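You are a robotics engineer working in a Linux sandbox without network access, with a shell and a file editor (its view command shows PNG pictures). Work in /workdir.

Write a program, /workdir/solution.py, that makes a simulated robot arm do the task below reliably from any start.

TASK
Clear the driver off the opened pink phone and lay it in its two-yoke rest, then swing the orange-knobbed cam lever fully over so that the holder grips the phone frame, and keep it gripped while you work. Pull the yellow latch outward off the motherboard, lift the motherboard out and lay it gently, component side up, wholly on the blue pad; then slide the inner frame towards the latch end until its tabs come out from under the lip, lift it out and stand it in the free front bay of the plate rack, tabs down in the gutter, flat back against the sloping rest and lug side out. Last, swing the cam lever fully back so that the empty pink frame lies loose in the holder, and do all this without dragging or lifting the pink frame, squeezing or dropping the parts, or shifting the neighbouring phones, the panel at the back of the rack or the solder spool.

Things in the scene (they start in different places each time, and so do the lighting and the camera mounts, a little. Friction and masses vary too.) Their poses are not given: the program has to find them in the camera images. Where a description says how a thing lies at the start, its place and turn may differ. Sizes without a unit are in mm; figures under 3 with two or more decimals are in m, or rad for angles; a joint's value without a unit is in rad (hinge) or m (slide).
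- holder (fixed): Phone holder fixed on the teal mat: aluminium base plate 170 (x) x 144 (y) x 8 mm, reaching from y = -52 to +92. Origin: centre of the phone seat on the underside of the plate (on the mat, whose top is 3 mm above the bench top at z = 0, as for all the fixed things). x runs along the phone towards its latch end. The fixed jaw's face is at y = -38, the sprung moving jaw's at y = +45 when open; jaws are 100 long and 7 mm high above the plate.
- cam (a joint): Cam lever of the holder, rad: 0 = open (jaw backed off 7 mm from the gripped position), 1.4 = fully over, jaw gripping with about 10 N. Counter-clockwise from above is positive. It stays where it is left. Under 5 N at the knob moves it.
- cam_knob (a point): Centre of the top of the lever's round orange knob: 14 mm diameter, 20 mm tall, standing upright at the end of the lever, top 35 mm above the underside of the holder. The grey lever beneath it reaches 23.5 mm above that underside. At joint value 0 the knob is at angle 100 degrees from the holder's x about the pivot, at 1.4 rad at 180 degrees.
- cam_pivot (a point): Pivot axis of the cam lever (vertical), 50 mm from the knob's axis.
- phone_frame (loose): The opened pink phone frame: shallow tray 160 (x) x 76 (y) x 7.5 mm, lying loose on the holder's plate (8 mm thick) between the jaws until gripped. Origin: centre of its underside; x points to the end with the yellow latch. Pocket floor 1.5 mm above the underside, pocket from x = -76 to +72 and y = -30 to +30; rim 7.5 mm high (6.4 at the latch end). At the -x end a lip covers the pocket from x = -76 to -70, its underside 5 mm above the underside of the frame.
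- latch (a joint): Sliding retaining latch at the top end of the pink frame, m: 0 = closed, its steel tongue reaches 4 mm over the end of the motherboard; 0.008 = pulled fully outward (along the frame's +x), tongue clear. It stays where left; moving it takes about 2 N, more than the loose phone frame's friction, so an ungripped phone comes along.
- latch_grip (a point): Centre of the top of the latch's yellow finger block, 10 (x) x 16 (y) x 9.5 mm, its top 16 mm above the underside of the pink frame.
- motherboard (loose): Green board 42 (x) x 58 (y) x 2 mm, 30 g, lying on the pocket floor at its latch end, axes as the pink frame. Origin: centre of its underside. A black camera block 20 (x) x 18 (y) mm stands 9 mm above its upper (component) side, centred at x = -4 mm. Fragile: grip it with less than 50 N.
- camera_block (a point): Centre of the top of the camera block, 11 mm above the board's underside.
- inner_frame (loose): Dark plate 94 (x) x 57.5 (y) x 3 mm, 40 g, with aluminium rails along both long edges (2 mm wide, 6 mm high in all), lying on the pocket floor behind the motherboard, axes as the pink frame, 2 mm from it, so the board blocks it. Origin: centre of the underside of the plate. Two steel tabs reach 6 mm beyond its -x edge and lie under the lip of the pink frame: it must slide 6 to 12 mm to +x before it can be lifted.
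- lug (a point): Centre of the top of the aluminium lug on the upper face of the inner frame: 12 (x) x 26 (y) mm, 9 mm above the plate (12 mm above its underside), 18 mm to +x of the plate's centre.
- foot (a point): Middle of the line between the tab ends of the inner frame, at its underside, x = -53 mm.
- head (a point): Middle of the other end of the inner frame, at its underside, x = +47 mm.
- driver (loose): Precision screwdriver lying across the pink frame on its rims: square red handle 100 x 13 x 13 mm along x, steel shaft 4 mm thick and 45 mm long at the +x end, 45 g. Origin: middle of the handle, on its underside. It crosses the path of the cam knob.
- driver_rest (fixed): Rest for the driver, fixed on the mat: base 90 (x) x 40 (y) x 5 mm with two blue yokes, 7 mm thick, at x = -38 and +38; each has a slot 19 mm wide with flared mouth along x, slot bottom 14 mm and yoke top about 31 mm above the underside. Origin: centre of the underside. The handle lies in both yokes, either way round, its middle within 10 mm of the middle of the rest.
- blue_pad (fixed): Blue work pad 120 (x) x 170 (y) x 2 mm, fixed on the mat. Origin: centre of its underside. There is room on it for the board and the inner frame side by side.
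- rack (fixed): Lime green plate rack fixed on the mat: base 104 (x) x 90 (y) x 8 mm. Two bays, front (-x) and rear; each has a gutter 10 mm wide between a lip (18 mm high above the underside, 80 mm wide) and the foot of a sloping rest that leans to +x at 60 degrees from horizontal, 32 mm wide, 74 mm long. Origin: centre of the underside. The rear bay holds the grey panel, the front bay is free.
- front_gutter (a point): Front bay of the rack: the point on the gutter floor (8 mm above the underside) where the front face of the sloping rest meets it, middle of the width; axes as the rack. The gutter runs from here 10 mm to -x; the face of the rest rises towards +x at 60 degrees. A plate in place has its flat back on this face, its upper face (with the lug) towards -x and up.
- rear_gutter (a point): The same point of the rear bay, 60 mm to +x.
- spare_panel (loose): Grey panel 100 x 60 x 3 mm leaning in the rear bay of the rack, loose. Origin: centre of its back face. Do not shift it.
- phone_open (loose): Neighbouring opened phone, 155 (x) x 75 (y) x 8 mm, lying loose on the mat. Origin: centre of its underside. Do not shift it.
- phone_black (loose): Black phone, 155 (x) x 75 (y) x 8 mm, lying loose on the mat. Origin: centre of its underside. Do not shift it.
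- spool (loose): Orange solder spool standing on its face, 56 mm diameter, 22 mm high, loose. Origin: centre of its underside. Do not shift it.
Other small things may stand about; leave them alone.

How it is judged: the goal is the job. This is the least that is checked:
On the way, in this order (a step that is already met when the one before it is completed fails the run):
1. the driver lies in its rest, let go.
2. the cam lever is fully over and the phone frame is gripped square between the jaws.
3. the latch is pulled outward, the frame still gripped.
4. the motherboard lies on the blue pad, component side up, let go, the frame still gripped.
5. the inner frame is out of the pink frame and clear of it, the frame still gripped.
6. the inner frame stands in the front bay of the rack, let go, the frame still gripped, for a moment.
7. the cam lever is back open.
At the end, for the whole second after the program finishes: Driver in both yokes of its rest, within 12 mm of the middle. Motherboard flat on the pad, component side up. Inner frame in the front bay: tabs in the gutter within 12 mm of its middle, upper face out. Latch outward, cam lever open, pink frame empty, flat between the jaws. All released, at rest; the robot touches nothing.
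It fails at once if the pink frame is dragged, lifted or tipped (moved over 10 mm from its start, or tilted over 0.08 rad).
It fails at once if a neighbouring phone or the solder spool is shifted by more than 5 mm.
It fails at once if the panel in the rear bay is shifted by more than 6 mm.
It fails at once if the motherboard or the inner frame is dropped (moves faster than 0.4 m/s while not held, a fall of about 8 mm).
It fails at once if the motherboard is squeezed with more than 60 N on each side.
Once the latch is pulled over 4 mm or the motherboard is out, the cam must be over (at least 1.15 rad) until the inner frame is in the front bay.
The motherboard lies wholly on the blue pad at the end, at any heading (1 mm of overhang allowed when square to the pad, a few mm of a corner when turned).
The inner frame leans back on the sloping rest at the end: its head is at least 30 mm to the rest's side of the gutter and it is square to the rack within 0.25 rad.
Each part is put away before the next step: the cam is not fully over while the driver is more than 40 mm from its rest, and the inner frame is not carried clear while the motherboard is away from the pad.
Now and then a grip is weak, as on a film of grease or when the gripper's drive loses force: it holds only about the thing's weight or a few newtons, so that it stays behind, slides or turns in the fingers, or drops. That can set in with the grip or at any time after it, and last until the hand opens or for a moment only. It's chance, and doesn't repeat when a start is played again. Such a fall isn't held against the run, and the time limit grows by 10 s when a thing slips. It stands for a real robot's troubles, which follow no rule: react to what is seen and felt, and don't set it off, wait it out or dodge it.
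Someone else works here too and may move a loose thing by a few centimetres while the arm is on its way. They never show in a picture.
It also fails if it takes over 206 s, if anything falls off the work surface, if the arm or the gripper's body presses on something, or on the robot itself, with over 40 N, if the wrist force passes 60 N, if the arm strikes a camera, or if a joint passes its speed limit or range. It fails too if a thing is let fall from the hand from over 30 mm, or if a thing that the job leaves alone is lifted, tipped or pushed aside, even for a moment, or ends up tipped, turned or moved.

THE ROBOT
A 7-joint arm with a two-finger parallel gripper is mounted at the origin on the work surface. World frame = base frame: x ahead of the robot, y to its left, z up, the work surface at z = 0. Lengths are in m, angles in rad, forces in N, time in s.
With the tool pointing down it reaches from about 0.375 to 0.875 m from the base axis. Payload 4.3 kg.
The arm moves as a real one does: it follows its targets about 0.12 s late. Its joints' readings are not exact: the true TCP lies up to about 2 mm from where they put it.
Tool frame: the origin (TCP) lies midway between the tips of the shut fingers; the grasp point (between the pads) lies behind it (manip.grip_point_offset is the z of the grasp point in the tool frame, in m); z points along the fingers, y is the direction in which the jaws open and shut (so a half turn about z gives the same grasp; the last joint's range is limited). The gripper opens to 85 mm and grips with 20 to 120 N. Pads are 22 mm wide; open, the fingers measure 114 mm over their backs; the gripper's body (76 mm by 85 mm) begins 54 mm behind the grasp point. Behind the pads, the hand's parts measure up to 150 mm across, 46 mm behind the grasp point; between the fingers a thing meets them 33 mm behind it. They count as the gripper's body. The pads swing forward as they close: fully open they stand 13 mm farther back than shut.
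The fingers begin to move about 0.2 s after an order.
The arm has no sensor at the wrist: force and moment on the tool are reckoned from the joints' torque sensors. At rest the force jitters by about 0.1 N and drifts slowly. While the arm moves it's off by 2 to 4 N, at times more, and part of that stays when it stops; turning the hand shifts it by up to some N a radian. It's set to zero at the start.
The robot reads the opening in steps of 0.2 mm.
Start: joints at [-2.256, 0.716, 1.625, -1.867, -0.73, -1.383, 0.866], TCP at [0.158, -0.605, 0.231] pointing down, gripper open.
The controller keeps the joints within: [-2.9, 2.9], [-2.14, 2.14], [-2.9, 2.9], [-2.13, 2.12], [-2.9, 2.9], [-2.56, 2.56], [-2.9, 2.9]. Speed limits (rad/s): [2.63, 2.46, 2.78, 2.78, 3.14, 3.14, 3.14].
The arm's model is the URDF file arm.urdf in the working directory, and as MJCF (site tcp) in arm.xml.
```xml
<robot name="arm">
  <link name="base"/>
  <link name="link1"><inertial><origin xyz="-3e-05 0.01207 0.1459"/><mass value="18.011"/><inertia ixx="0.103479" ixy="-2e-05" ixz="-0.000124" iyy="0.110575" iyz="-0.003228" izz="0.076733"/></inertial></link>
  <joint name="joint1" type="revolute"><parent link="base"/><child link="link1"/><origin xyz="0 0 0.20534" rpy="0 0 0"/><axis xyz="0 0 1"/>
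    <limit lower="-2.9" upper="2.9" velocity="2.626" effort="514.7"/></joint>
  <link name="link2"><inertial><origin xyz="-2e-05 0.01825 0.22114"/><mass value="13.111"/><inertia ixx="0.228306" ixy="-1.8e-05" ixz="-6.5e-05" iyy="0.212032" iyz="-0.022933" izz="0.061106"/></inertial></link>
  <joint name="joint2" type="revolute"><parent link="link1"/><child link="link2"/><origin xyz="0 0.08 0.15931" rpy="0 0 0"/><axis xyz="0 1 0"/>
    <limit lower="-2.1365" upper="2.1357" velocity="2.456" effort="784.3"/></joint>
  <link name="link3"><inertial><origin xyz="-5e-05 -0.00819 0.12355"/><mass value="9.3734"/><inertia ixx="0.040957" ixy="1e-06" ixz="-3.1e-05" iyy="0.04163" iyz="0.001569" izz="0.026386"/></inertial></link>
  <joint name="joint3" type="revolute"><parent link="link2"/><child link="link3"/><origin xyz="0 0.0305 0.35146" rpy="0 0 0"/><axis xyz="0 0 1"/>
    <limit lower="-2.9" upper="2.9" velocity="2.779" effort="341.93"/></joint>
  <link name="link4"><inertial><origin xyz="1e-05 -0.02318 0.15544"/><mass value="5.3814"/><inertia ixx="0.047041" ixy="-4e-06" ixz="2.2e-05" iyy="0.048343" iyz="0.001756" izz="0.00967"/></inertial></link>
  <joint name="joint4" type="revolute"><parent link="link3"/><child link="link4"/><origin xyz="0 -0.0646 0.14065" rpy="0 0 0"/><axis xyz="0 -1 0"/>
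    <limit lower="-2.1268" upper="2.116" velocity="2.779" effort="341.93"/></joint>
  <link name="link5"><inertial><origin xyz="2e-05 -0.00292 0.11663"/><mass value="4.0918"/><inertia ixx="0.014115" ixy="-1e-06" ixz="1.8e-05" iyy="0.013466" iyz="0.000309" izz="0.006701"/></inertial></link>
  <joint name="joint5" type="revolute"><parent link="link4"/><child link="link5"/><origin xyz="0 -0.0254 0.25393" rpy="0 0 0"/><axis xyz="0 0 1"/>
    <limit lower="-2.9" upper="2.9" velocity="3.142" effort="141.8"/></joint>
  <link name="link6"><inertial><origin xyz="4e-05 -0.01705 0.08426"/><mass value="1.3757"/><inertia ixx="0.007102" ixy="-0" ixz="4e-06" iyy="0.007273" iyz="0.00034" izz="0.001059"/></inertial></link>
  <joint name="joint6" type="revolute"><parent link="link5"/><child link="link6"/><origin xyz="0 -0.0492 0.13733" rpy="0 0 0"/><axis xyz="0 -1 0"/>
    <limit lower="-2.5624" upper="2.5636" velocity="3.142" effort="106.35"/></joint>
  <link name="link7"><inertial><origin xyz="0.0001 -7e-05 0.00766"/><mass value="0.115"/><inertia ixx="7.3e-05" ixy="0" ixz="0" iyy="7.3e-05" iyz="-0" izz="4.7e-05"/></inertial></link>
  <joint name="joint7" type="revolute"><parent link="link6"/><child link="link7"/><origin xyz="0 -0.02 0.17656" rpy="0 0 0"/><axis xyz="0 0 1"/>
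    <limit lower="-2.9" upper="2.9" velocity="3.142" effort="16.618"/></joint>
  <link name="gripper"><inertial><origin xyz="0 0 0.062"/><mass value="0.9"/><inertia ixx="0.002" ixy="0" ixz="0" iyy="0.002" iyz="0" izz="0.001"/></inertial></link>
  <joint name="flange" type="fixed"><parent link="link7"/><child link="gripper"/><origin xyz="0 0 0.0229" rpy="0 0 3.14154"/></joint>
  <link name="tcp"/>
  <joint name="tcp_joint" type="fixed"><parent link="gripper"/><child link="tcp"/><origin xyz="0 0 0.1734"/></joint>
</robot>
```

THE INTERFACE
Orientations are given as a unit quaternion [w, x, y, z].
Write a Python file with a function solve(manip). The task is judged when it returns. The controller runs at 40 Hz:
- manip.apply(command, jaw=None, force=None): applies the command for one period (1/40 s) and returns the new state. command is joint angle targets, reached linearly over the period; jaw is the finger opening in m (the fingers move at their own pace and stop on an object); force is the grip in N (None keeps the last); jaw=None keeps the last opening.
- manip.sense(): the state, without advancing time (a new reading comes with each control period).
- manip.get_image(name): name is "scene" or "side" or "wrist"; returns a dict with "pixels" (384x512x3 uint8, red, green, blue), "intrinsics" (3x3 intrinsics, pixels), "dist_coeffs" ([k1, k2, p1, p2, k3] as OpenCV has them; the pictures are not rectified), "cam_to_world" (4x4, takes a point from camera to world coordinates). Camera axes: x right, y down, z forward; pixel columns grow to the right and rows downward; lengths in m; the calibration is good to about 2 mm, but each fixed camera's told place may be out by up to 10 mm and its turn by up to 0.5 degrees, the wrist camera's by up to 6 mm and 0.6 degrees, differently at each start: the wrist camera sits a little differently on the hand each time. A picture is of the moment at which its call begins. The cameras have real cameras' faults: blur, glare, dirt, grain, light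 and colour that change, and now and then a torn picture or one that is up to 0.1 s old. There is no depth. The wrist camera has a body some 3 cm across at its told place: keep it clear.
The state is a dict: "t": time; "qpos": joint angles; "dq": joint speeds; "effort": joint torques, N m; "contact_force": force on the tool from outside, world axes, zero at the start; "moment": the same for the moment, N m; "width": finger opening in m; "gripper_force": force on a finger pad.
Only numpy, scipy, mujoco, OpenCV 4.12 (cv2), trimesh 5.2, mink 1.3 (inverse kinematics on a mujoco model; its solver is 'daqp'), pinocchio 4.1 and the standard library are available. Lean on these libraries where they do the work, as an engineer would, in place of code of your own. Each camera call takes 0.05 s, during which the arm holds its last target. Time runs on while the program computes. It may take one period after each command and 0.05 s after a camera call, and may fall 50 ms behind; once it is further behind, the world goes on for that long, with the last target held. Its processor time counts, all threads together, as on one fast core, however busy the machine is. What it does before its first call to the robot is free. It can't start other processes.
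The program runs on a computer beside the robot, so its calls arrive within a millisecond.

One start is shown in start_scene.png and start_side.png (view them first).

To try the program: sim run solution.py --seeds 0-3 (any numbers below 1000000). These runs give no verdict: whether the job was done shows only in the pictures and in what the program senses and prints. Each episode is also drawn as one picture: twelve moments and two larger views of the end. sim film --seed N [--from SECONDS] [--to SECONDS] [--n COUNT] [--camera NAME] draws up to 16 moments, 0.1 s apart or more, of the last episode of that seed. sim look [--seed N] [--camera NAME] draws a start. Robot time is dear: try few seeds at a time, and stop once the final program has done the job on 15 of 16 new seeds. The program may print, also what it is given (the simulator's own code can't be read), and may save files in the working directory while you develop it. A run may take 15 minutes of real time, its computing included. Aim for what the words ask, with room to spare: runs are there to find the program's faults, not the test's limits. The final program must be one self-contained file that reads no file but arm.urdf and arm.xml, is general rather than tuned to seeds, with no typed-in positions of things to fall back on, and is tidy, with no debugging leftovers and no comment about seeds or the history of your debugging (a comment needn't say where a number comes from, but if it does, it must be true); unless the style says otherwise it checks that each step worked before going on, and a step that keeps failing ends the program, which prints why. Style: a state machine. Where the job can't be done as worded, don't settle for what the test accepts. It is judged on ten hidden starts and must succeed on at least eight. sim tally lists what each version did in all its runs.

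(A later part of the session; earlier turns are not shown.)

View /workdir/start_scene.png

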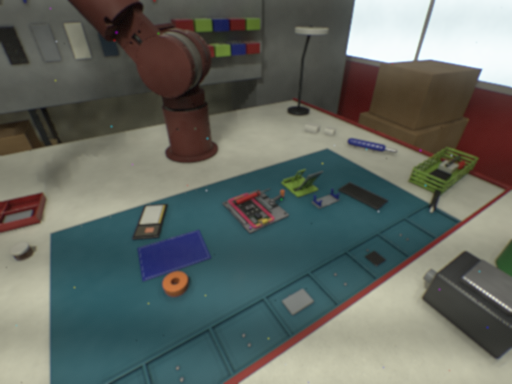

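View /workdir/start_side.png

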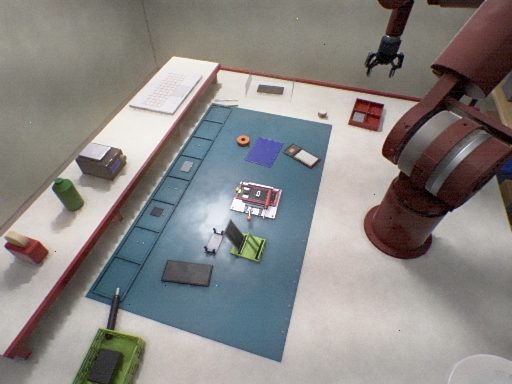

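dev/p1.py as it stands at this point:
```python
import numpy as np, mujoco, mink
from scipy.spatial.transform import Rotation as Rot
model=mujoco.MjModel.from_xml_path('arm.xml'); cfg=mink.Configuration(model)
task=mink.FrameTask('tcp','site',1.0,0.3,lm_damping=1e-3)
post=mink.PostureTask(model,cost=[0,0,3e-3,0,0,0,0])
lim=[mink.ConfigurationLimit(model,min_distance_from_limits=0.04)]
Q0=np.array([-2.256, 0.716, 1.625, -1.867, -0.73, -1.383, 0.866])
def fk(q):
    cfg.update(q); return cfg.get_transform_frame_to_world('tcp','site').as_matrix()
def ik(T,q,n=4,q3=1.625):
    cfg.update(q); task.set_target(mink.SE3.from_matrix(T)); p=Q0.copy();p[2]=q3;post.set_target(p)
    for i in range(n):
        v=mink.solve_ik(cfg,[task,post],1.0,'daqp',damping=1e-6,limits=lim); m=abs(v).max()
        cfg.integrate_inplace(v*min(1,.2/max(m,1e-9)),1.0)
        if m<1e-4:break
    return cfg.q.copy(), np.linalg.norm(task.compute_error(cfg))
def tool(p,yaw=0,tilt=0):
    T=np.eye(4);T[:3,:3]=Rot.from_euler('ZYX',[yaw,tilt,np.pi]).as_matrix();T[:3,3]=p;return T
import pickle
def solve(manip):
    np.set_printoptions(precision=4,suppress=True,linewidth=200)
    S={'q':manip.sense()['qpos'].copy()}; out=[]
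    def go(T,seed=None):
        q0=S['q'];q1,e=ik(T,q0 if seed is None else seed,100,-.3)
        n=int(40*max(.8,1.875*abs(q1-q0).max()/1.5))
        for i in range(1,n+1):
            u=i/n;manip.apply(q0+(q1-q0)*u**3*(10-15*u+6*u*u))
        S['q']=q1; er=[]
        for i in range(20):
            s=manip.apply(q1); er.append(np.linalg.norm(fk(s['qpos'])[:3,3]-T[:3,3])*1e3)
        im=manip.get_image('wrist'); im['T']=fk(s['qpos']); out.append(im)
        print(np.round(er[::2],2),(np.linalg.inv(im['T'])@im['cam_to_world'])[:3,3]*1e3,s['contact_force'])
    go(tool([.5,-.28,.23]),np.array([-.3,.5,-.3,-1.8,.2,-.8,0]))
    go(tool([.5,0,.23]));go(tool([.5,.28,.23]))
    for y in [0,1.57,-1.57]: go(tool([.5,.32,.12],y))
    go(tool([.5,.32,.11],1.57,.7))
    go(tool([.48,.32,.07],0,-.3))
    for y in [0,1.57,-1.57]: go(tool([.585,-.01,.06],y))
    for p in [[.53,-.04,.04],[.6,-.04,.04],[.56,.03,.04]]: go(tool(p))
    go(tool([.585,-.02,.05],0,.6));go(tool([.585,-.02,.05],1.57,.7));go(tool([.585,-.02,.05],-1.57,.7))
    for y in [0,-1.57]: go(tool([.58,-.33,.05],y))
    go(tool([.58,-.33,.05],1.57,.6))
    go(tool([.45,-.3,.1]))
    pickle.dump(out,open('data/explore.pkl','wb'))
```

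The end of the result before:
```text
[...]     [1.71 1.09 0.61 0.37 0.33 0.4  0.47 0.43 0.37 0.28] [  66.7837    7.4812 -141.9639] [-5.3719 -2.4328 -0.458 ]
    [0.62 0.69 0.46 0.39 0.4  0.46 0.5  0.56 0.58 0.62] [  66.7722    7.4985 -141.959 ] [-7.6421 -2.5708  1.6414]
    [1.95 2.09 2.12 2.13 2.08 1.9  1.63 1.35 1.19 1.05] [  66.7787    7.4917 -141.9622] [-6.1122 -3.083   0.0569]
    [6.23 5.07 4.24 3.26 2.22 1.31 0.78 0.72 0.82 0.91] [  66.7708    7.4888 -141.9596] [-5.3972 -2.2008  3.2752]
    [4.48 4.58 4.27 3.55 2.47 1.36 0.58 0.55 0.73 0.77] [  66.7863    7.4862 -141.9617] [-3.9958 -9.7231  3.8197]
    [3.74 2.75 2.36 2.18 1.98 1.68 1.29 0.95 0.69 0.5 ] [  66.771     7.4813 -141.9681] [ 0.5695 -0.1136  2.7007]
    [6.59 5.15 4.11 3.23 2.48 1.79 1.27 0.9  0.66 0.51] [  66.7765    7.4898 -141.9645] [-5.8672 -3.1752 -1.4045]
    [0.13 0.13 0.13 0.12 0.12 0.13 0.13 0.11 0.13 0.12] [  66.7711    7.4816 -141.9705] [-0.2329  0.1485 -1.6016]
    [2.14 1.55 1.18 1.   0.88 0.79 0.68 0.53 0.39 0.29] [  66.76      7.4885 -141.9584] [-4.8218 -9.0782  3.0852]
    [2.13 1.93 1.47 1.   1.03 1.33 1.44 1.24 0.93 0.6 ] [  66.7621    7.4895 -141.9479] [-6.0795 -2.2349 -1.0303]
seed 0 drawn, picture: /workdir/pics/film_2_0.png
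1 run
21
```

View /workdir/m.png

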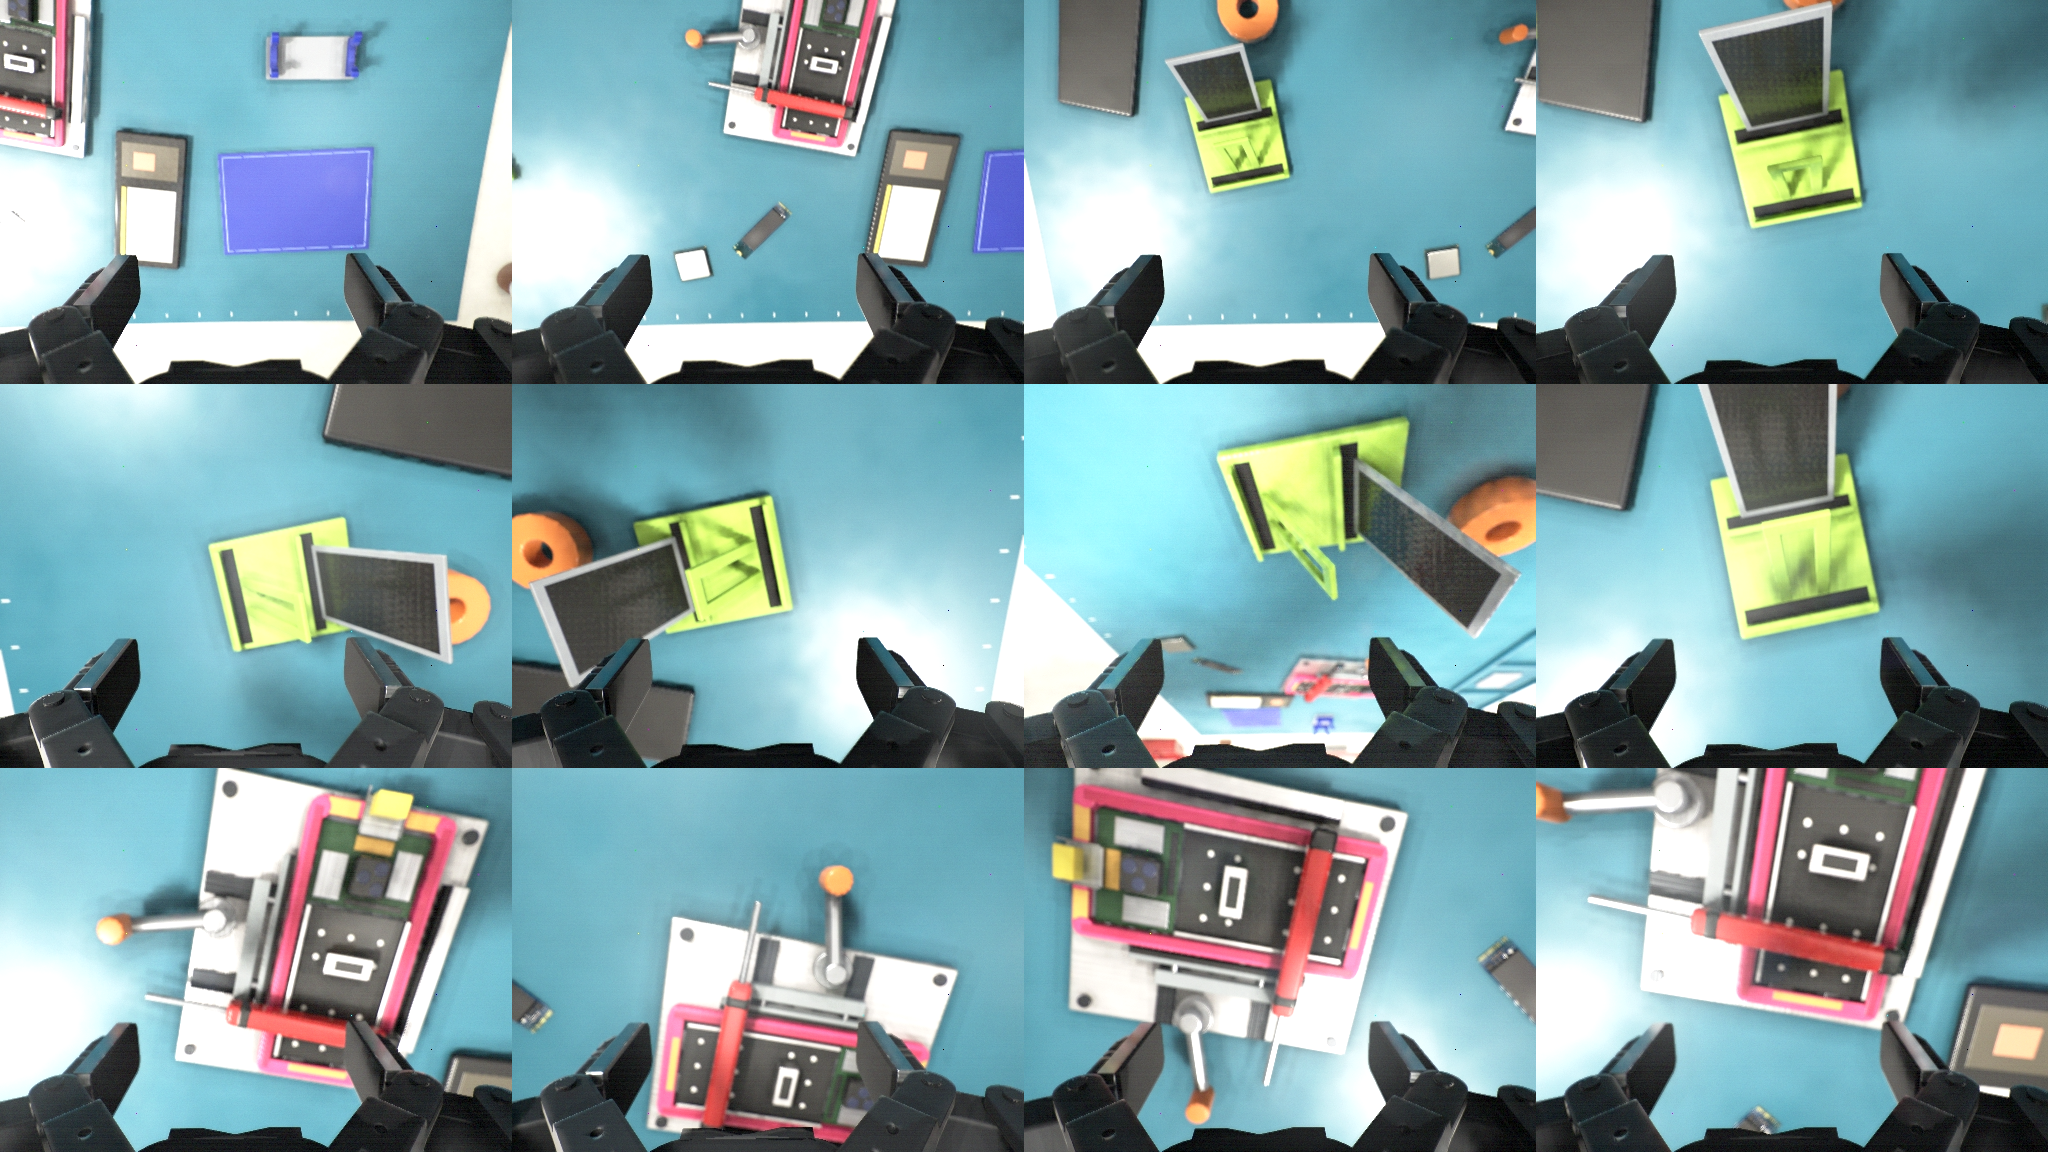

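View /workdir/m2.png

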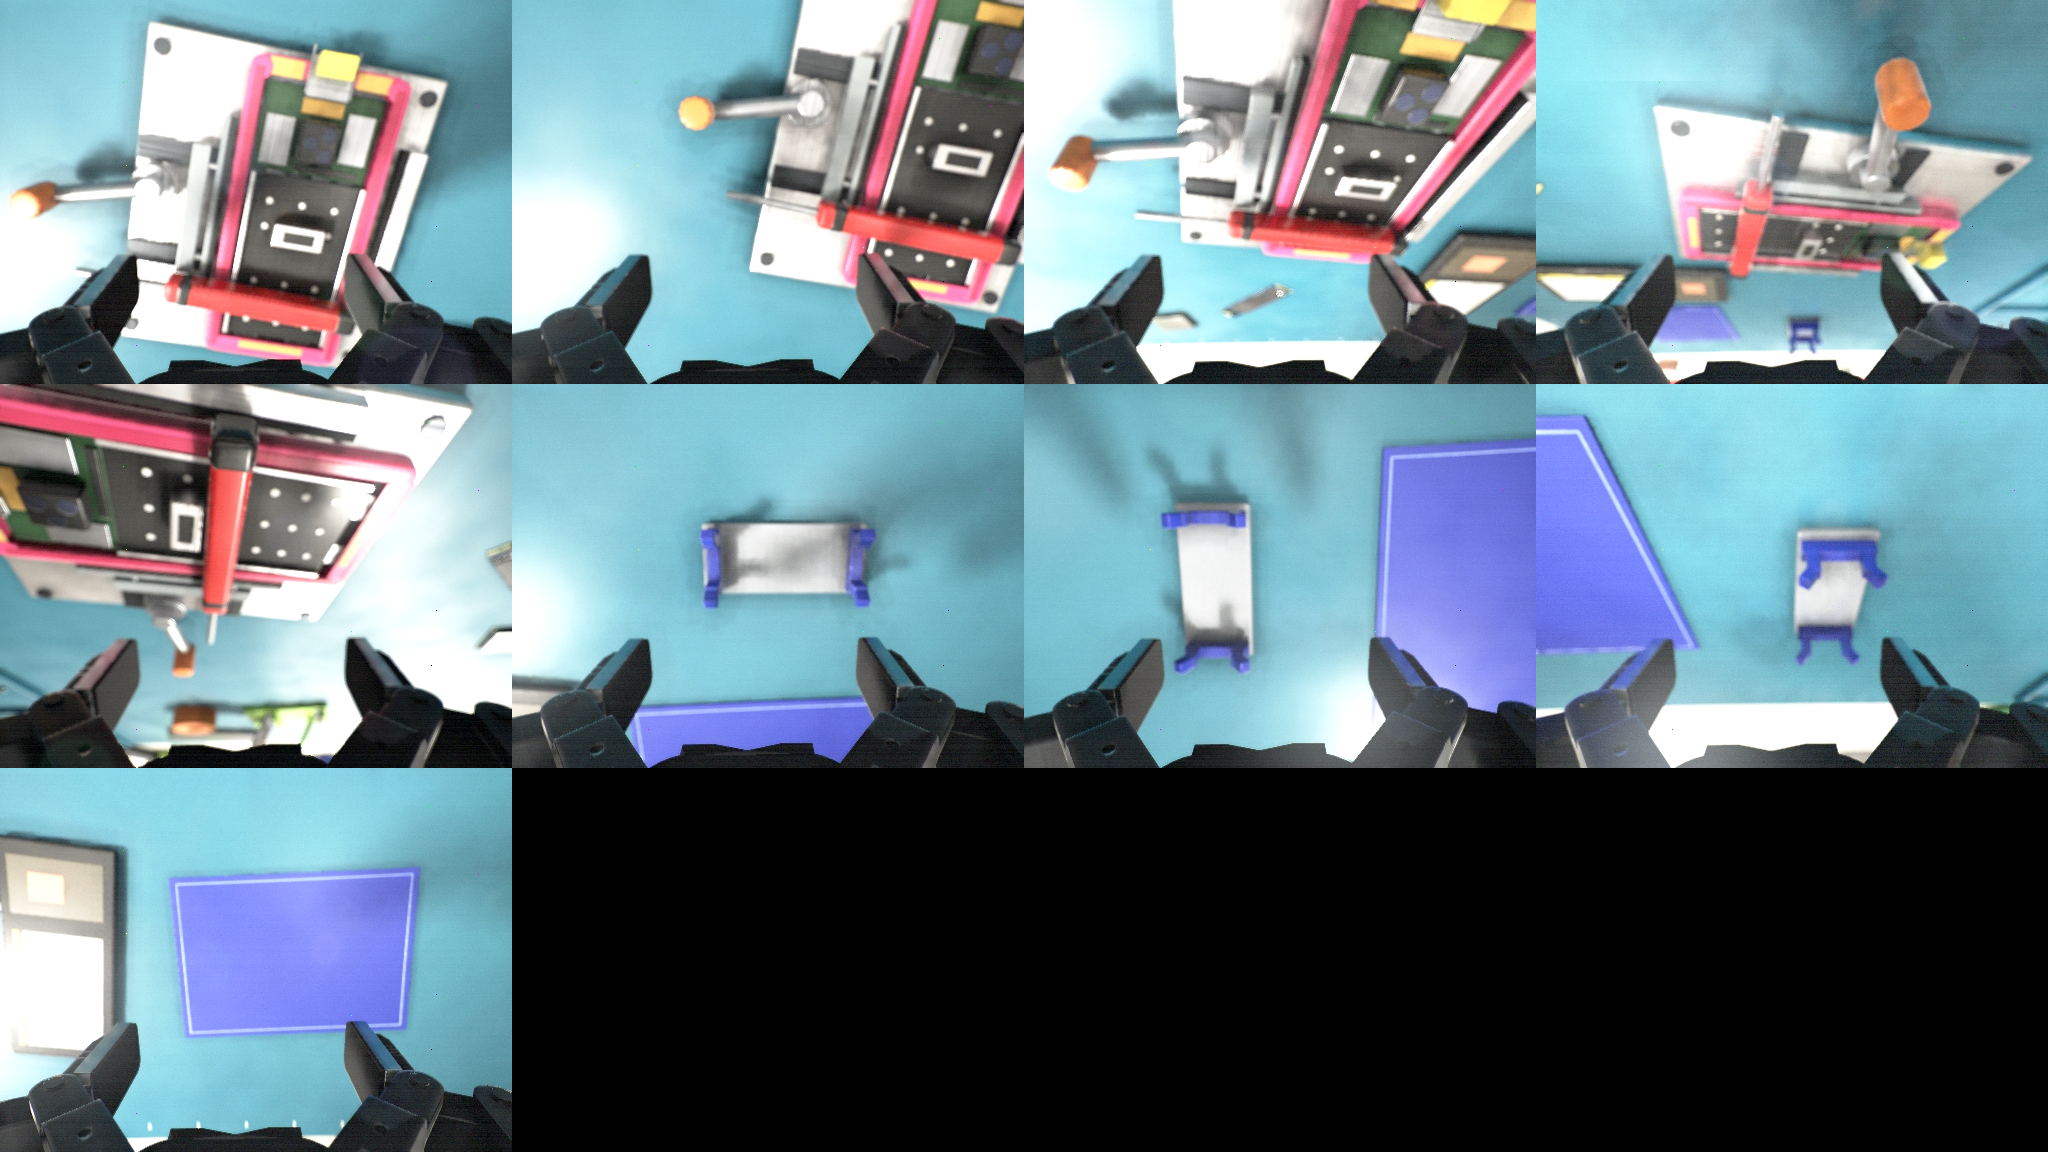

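```bash
cd /workdir; cat > dev/v0.py <<'E'
import numpy as np, cv2, pickle
from scipy.spatial.transform import Rotation as Rot
from scipy.optimize import least_squares
np.set_printoptions(precision=3,suppress=True,linewidth=200)
V=pickle.load(open('data/explore.pkl','rb'))
def tf(v):
    T=np.eye(4);T[:3,:3]=Rot.from_rotvec(v[3:6]).as_matrix();T[:3,3]=v[:3];return T
def proj(v,P,M=np.eye(4),f=(0,0,0,0)):
    C=np.linalg.inv(v['cam_to_world']@M);p=P@C[:3,:3].T+C[:3,3];n=p[...,:2]/p[...,2:]
    n=n*(1+(v['dist_coeffs'][0]+f[3])*(n**2).sum(-1,keepdims=True));K=v['intrinsics']
    return n*K[0,0]*(1+f[0])+K[:2,2]+f[1:3]
def ortho(v,T,z,xr,yr,M,s=6,f=(0,0,0,0)):
    X,Y=np.meshgrid(np.arange(xr[0],xr[1],1/s),np.arange(yr[1],yr[0],-1/s))
    P=np.stack([X,Y,X*0+z],-1)*1e-3@T[:3,:3].T+T[:3,3]
    im=cv2.remap(v['pixels'][...,::-1],proj(v,P,M,f).astype('f4'),None,cv2.INTER_CUBIC).copy()
    for x in range(-200,200,10):
        cv2.putText(im,str(x),(int((x-xr[0])*s)-8,10),0,.35,(0,0,255))
        cv2.putText(im,str(x),(0,int((yr[1]-x)*s)+3),0,.35,(0,0,255))
        for y in range(-200,200,10): cv2.drawMarker(im,(int((x-xr[0])*s),int((yr[1]-y)*s)),(0,200,0),0,5)
    return im
def rect(x0,x1,y0,y1,z,ch):
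    c=np.array([[x0,y0,z],[x1,y0,z],[x1,y1,z],[x0,y1,z]],float);P=[];N=[]
    for i in range(4):
        a,b=c[i],c[(i+1)%4];L=np.linalg.norm(b-a);d=(b-a)/L
        for t in np.arange(3,L-2,3):P.append(a+d*t);N.append([-d[1],d[0],0])
    return np.array(P)*1e-3,np.array(N),np.array(ch,'f4')
if __name__=='__main__':
  O={'holder':([.58,-.035,.003,0,0,-.17],[rect(-85,85,-52,92,8,[1,-.3,-.3])],[1,8,9,10,11,12,13,14,15]),
   'pad':([.452,-.32,.003,0,0,.04],[rect(-60,60,-85,85,2,[0,-1,1])],[0,20,18,19]),
   'rack':([.517,.32,.003,0,0,.19],[rect(-52,52,-45,45,8,[0,1,-1])],[2,3,4,5,7]),
   'rest':([.607,-.335,.003,0,0,1.57],[rect(-45,45,-20,20,5,[1,-.3,-.3])],[0,17,18])}
  for usef in [0,1]:
   x=np.r_[np.zeros(10),np.concatenate([o[0] for o in O.values()])]
   for R in [20,14,10,6,4,3,3]:
    obs=[]
    for k,(n,(p,rs,vs)) in enumerate(O.items()):
        T=tf(x[10+6*k:]);
        for P,N,ch in rs:
          for i in vs:
            v=V[i];W=P@T[:3,:3].T+T[:3,3];u=proj(v,W,tf(x),x[6:10]);t=proj(v,W+1e-3*np.cross(N,[0,0,1])@T[:3,:3].T,tf(x),x[6:10])-u
            nn=np.c_[t[:,1],-t[:,0]];nn/=np.linalg.norm(nn,axis=1)[:,None]
            F=cv2.GaussianBlur(v['pixels']@ch,(0,0),.8);s=np.arange(-R-1,R+1.01,.1)
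            pr=cv2.remap(F,(u[:,None]+nn[:,None]*s[:,None]).astype('f4'),None,cv2.INTER_CUBIC);g=pr[:,10:]-pr[:,:-10];j=g.argmax(1)
            ok=(g.max(1)>8)&(u[:,0]>8)&(u[:,0]<504)&(u[:,1]>8)&((u[:,1]<245)|((abs(u[:,0]-243)<95)&(u[:,1]<345)))
            obs.append((k,i,P[ok],(u+nn*s[j+5][:,None])[ok],nn[ok]))
    def res(x,sp=0):
        r=[]
        for k,i,P,u,nn in obs:
            T=tf(x[10+6*k:]);r.append(((proj(V[i],P@T[:3,:3].T+T[:3,3],tf(x),x[6:10])-u)*nn).sum(1))
        if sp:return r
        return np.concatenate(r+[x[6:10]*(1e-3 if usef else 1e5),x[10:].reshape(-1,6)[:,3:5].ravel()*1e5])
    x=least_squares(res,x,loss='soft_l1' if R>5 else 'cauchy',f_scale=.5,x_scale='jac').x
   print(x[:3]*1e3,np.degrees(x[3:6]),x[6:10]);print(x[10:].reshape(-1,6)*1e3)
   print([(o[0],o[1],round(float(np.median(abs(r))),2)) for o,r in zip(obs,res(x,1))])
   if not usef: np.save('data/x0.npy',x)
E
python dev/v0.py; cat > dev/o.py <<'E'
import sys;sys.path.insert(0,'dev')
from v0 import *
x=np.load('data/x0.npy');M=tf(x);H,Pd,Rk,Rs=[tf(x[10+6*k:]) for k in range(4)]
a=lambda i,z:ortho(V[i],H,z,(-90,100),(-55,55),M,5)
cv2.imwrite('m.png',np.vstack([np.hstack([a(12,15.5),a(10,15.5)]),np.hstack([a(12,11.5),a(10,11.5)]),np.hstack([a(12,21),a(10,21)])]))
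E
python dev/o.py
```

View /workdir/m.png

```text
[-4.184 -2.667 -2.21 ] [0.183 0.584 0.462] [0. 0. 0. 0.]
[[ 592.239  -40.24    -1.506   -0.      -0.    -224.852]
 [ 456.885 -334.829    4.947    0.       0.      37.636]
 [ 531.296  311.552    4.005    0.       0.     193.118]
 [ 609.48  -335.368    3.994   -0.       0.    1565.549]]
[(0, 1, 1.48), (0, 8, 1.37), (0, 9, 0.83), (0, 10, 3.53), (0, 11, 2.47), (0, 12, 0.87), (0, 13, 3.1), (0, 14, 1.23), (0, 15, 1.89), (1, 0, 0.09), (1, 20, 0.19), (1, 18, 0.26), (1, 19, 0.26), (2, 2, 0.2), (2, 3, 0.27), (2, 4, 0.39), (2, 5, 0.13), (2, 7, 0.48), (3, 0, 0.13), (3, 17, 0.1), (3, 18, 0.1)]
[-4.322 -2.527 -2.822] [0.088 1.004 0.444] [0.003 2.434 0.86  0.006]
[[ 590.536  -40.899   -2.339    0.      -0.    -213.466]
 [ 456.945 -334.932    4.791   -0.       0.      37.886]
 [ 531.304  311.59     3.622   -0.       0.     193.664]
 [ 609.475 -335.344    3.803   -0.       0.    1566.622]]
[(0, 1, 1.59), (0, 8, 2.46), (0, 9, 0.35), (0, 10, 3.38), (0, 11, 1.25), (0, 12, 0.24), (0, 13, 2.4), (0, 14, 0.67), (0, 15, 1.96), (1, 0, 0.13), (1, 20, 0.13), (1, 18, 0.13), (1, 19, 0.31), (2, 2, 0.2), (2, 3, 0.25), (2, 4, 0.31), (2, 5, 0.16), (2, 7, 0.45), (3, 0, 0.15), (3, 17, 0.1), (3, 18, 0.18)]
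```

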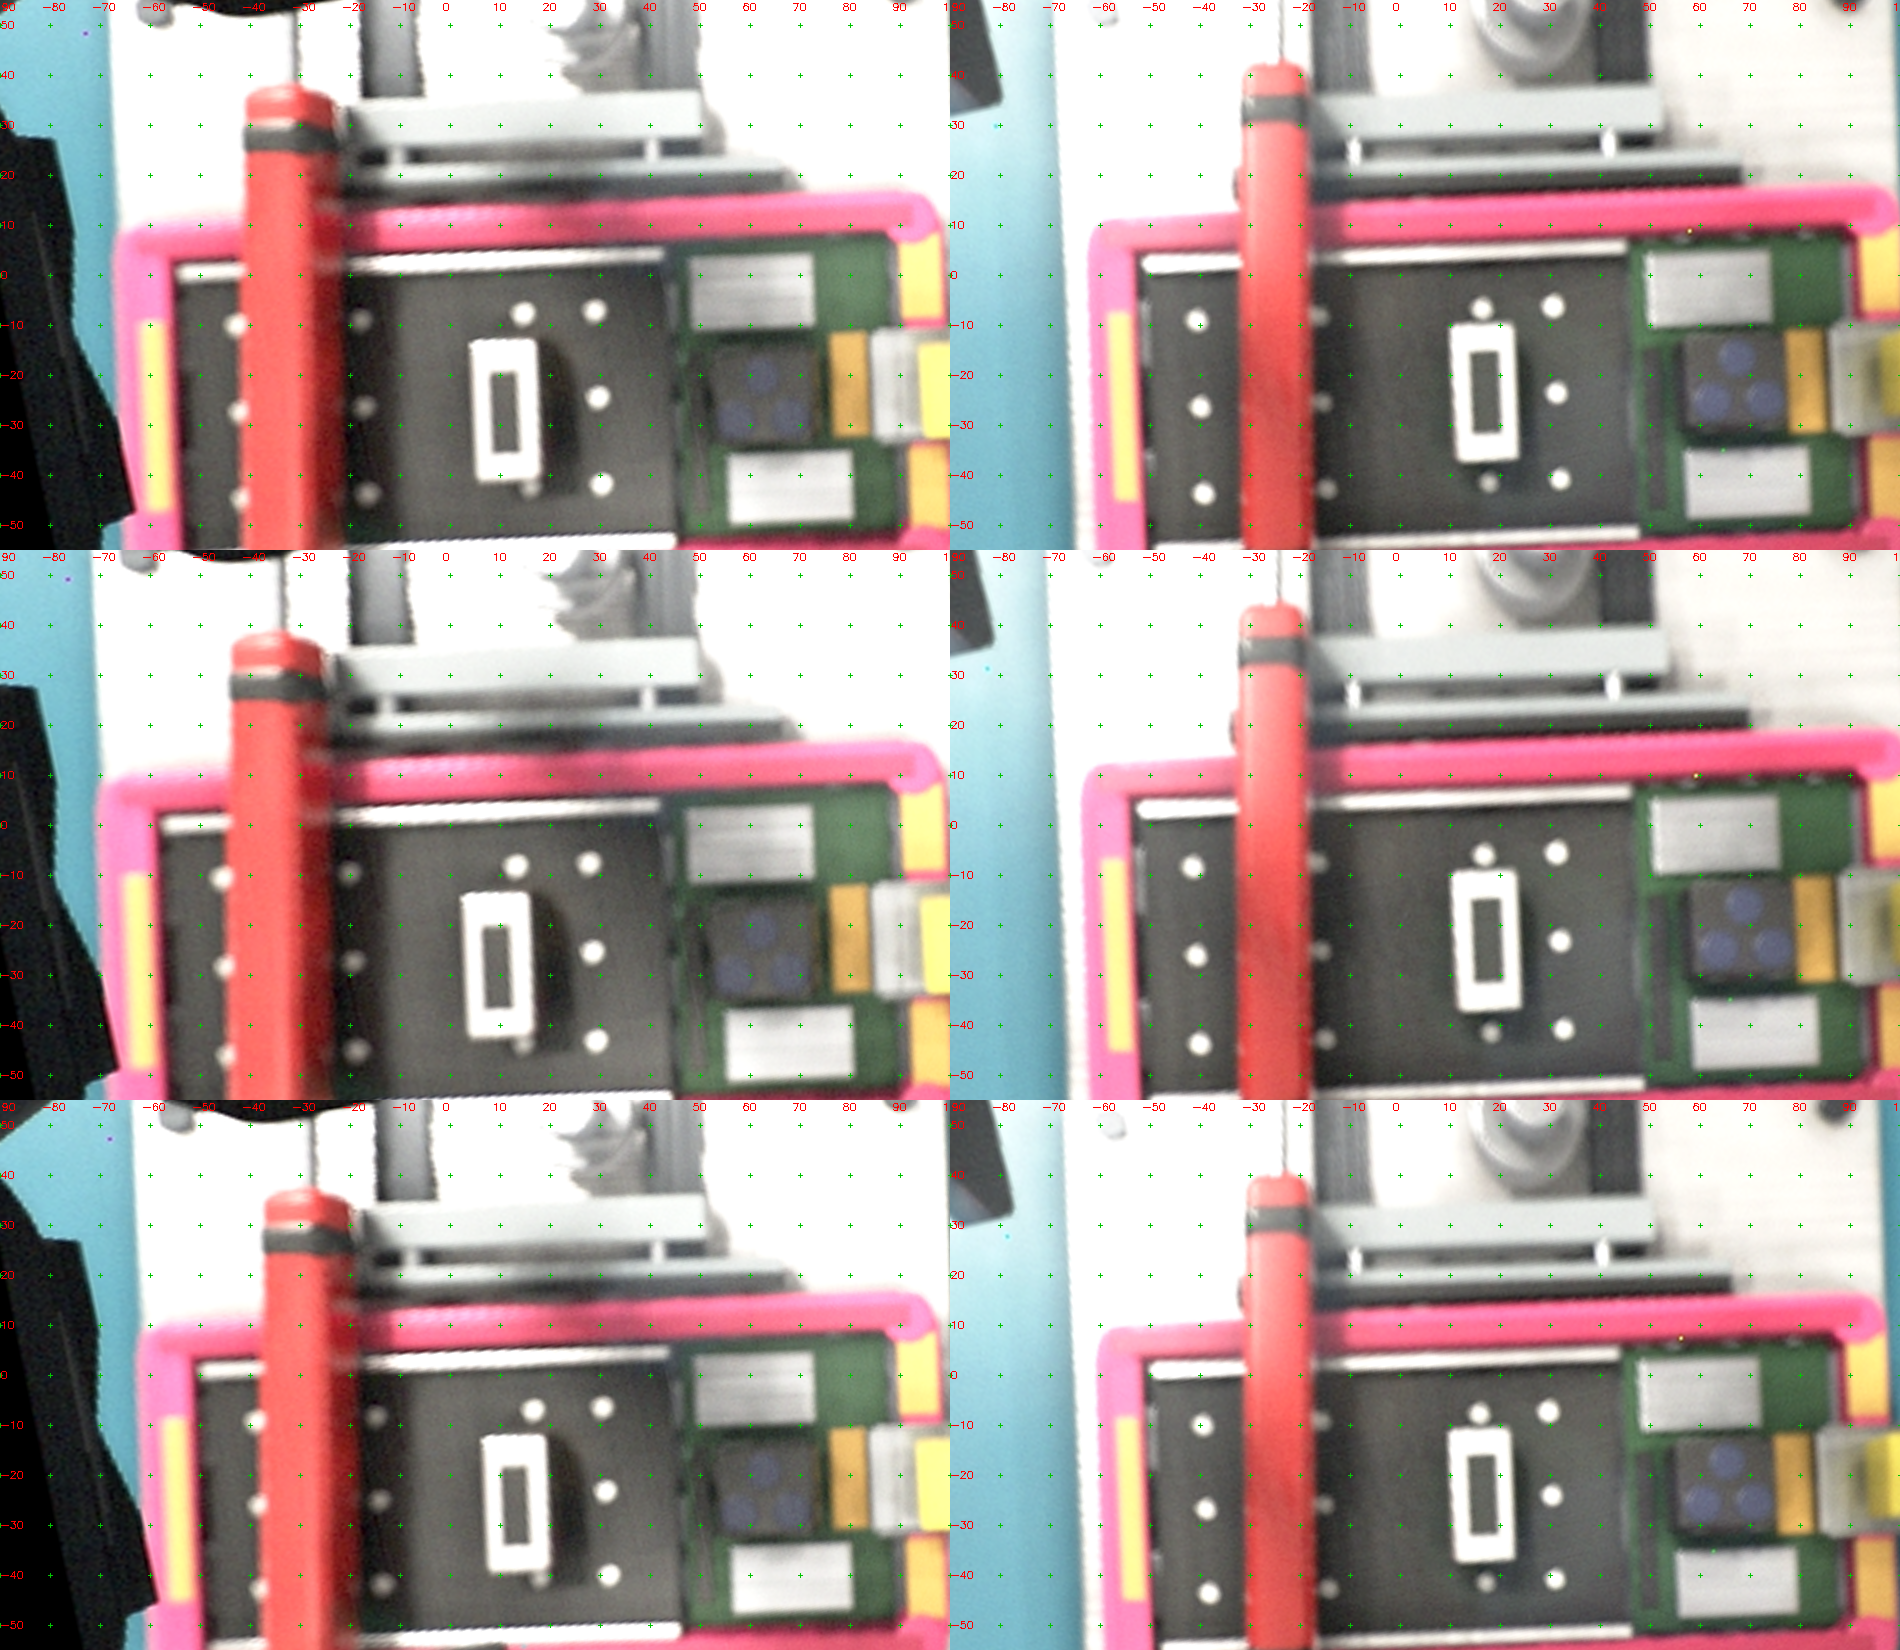

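```bash
cd /workdir; sed -i 's/\[.58,-.035,.003,0,0,-.17\]/[.603,-.069,.003,0,0,-.18]/' dev/v0.py; python dev/v0.py; cat > dev/o.py <<'E'
import sys;sys.path.insert(0,'dev')
from v0 import *
x=np.load('data/x0.npy');M=tf(x);H,Pd,Rk,Rs=[tf(x[10+6*k:]) for k in range(4)]
a=lambda i,z:ortho(V[i],H,z,(-90,100),(-60,140),M,4.5)
b=lambda i,z:ortho(V[i],H,z,(-90,100),(-50,50),M,4.5)
cv2.imwrite('m.png',np.vstack([np.hstack([a(8,23.5),a(10,23.5)]),np.hstack([b(12,12.5),b(10,12.5)])]))
a=lambda i,z:ortho(V[i],Rk,z,(-60,60),(-50,50),M,4)
b=lambda i,z:ortho(V[i],Rs,z,(-60,60),(-30,30),M,4)
cv2.imwrite('m2.png',np.vstack([np.hstack([a(3,8),a(4,8),a(7,8)]),np.hstack([b(17,14),b(18,14),b(19,14)]),np.hstack([b(17,31),b(18,31),b(19,31)])]))
def tri(obs,T):
    r=least_squares(lambda p:np.concatenate([proj(V[i],T[:3,:3]@p*1e-3+T[:3,3],M)-u for i,u in obs]),[0,0,10]);return r.x,r.fun
print('knob',tri([(8,(111,163)),(9,(325,112)),(10,(174,341)),(13,(183,114))],H))
print('pivot',tri([(8,(216,154)),(9,(322,207)),(10,(168,257)),(13,(299,104))],H))
E
python dev/o.py
```

View /workdir/m.png

View /workdir/m2.png

```text
[-3.791 -2.788 -1.442] [0.204 0.497 0.447] [ 0.  0. -0. -0.]
[[ 603.3    -71.98     2.907   -0.       0.    -192.776]
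 [ 456.871 -334.735    4.187    0.       0.      37.158]
 [ 531.35   311.625    3.199    0.       0.     193.572]
 [ 609.431 -335.409    3.078   -0.      -0.    1565.826]]
[(0, 1, 0.29), (0, 8, 0.31), (0, 9, 0.37), (0, 10, 0.59), (0, 11, 0.93), (0, 12, 0.4), (0, 13, 0.45), (0, 14, 1.41), (0, 15, 0.48), (1, 0, 0.19), (1, 20, 0.19), (1, 18, 0.14), (1, 19, 0.3), (2, 2, 0.21), (2, 3, 0.2), (2, 4, 0.35), (2, 5, 0.18), (2, 7, 0.68), (3, 0, 0.2), (3, 17, 0.1), (3, 18, 0.11)]
[-3.692 -2.681 -2.026] [0.325 0.559 0.471] [ 0.005  0.53  -0.575 -0.004]
[[ 603.337  -72.054    2.856   -0.       0.    -192.99 ]
 [ 456.792 -334.792    3.771    0.      -0.      36.876]
 [ 531.333  311.668    2.871    0.       0.     192.705]
 [ 609.372 -335.413    2.933   -0.       0.    1565.652]]
[(0, 1, 0.2), (0, 8, 0.3), (0, 9, 0.43), (0, 10, 0.61), (0, 11, 0.82), (0, 12, 0.31), (0, 13, 0.44), (0, 14, 1.4), (0, 15, 0.42), (1, 0, 0.11), (1, 20, 0.12), (1, 18, 0.2), (1, 19, 0.33), (2, 2, 0.2), (2, 3, 0.2), (2, 4, 0.38), (2, 5, 0.19), (2, 7, 0.78), (3, 0, 0.2), (3, 17, 0.1), (3, 18, 0.1)]
knob (array([ -3.189, 128.574,  32.417]), array([ 0.707, -0.463, -0.337, -0.266,  0.757,  1.142,  0.367, -0.529]))
pivot (array([ 9.397, 79.722, 25.127]), array([-1.224, -0.123,  0.42 , -0.242, -1.218, -1.131,  0.376,  1.414]))
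```

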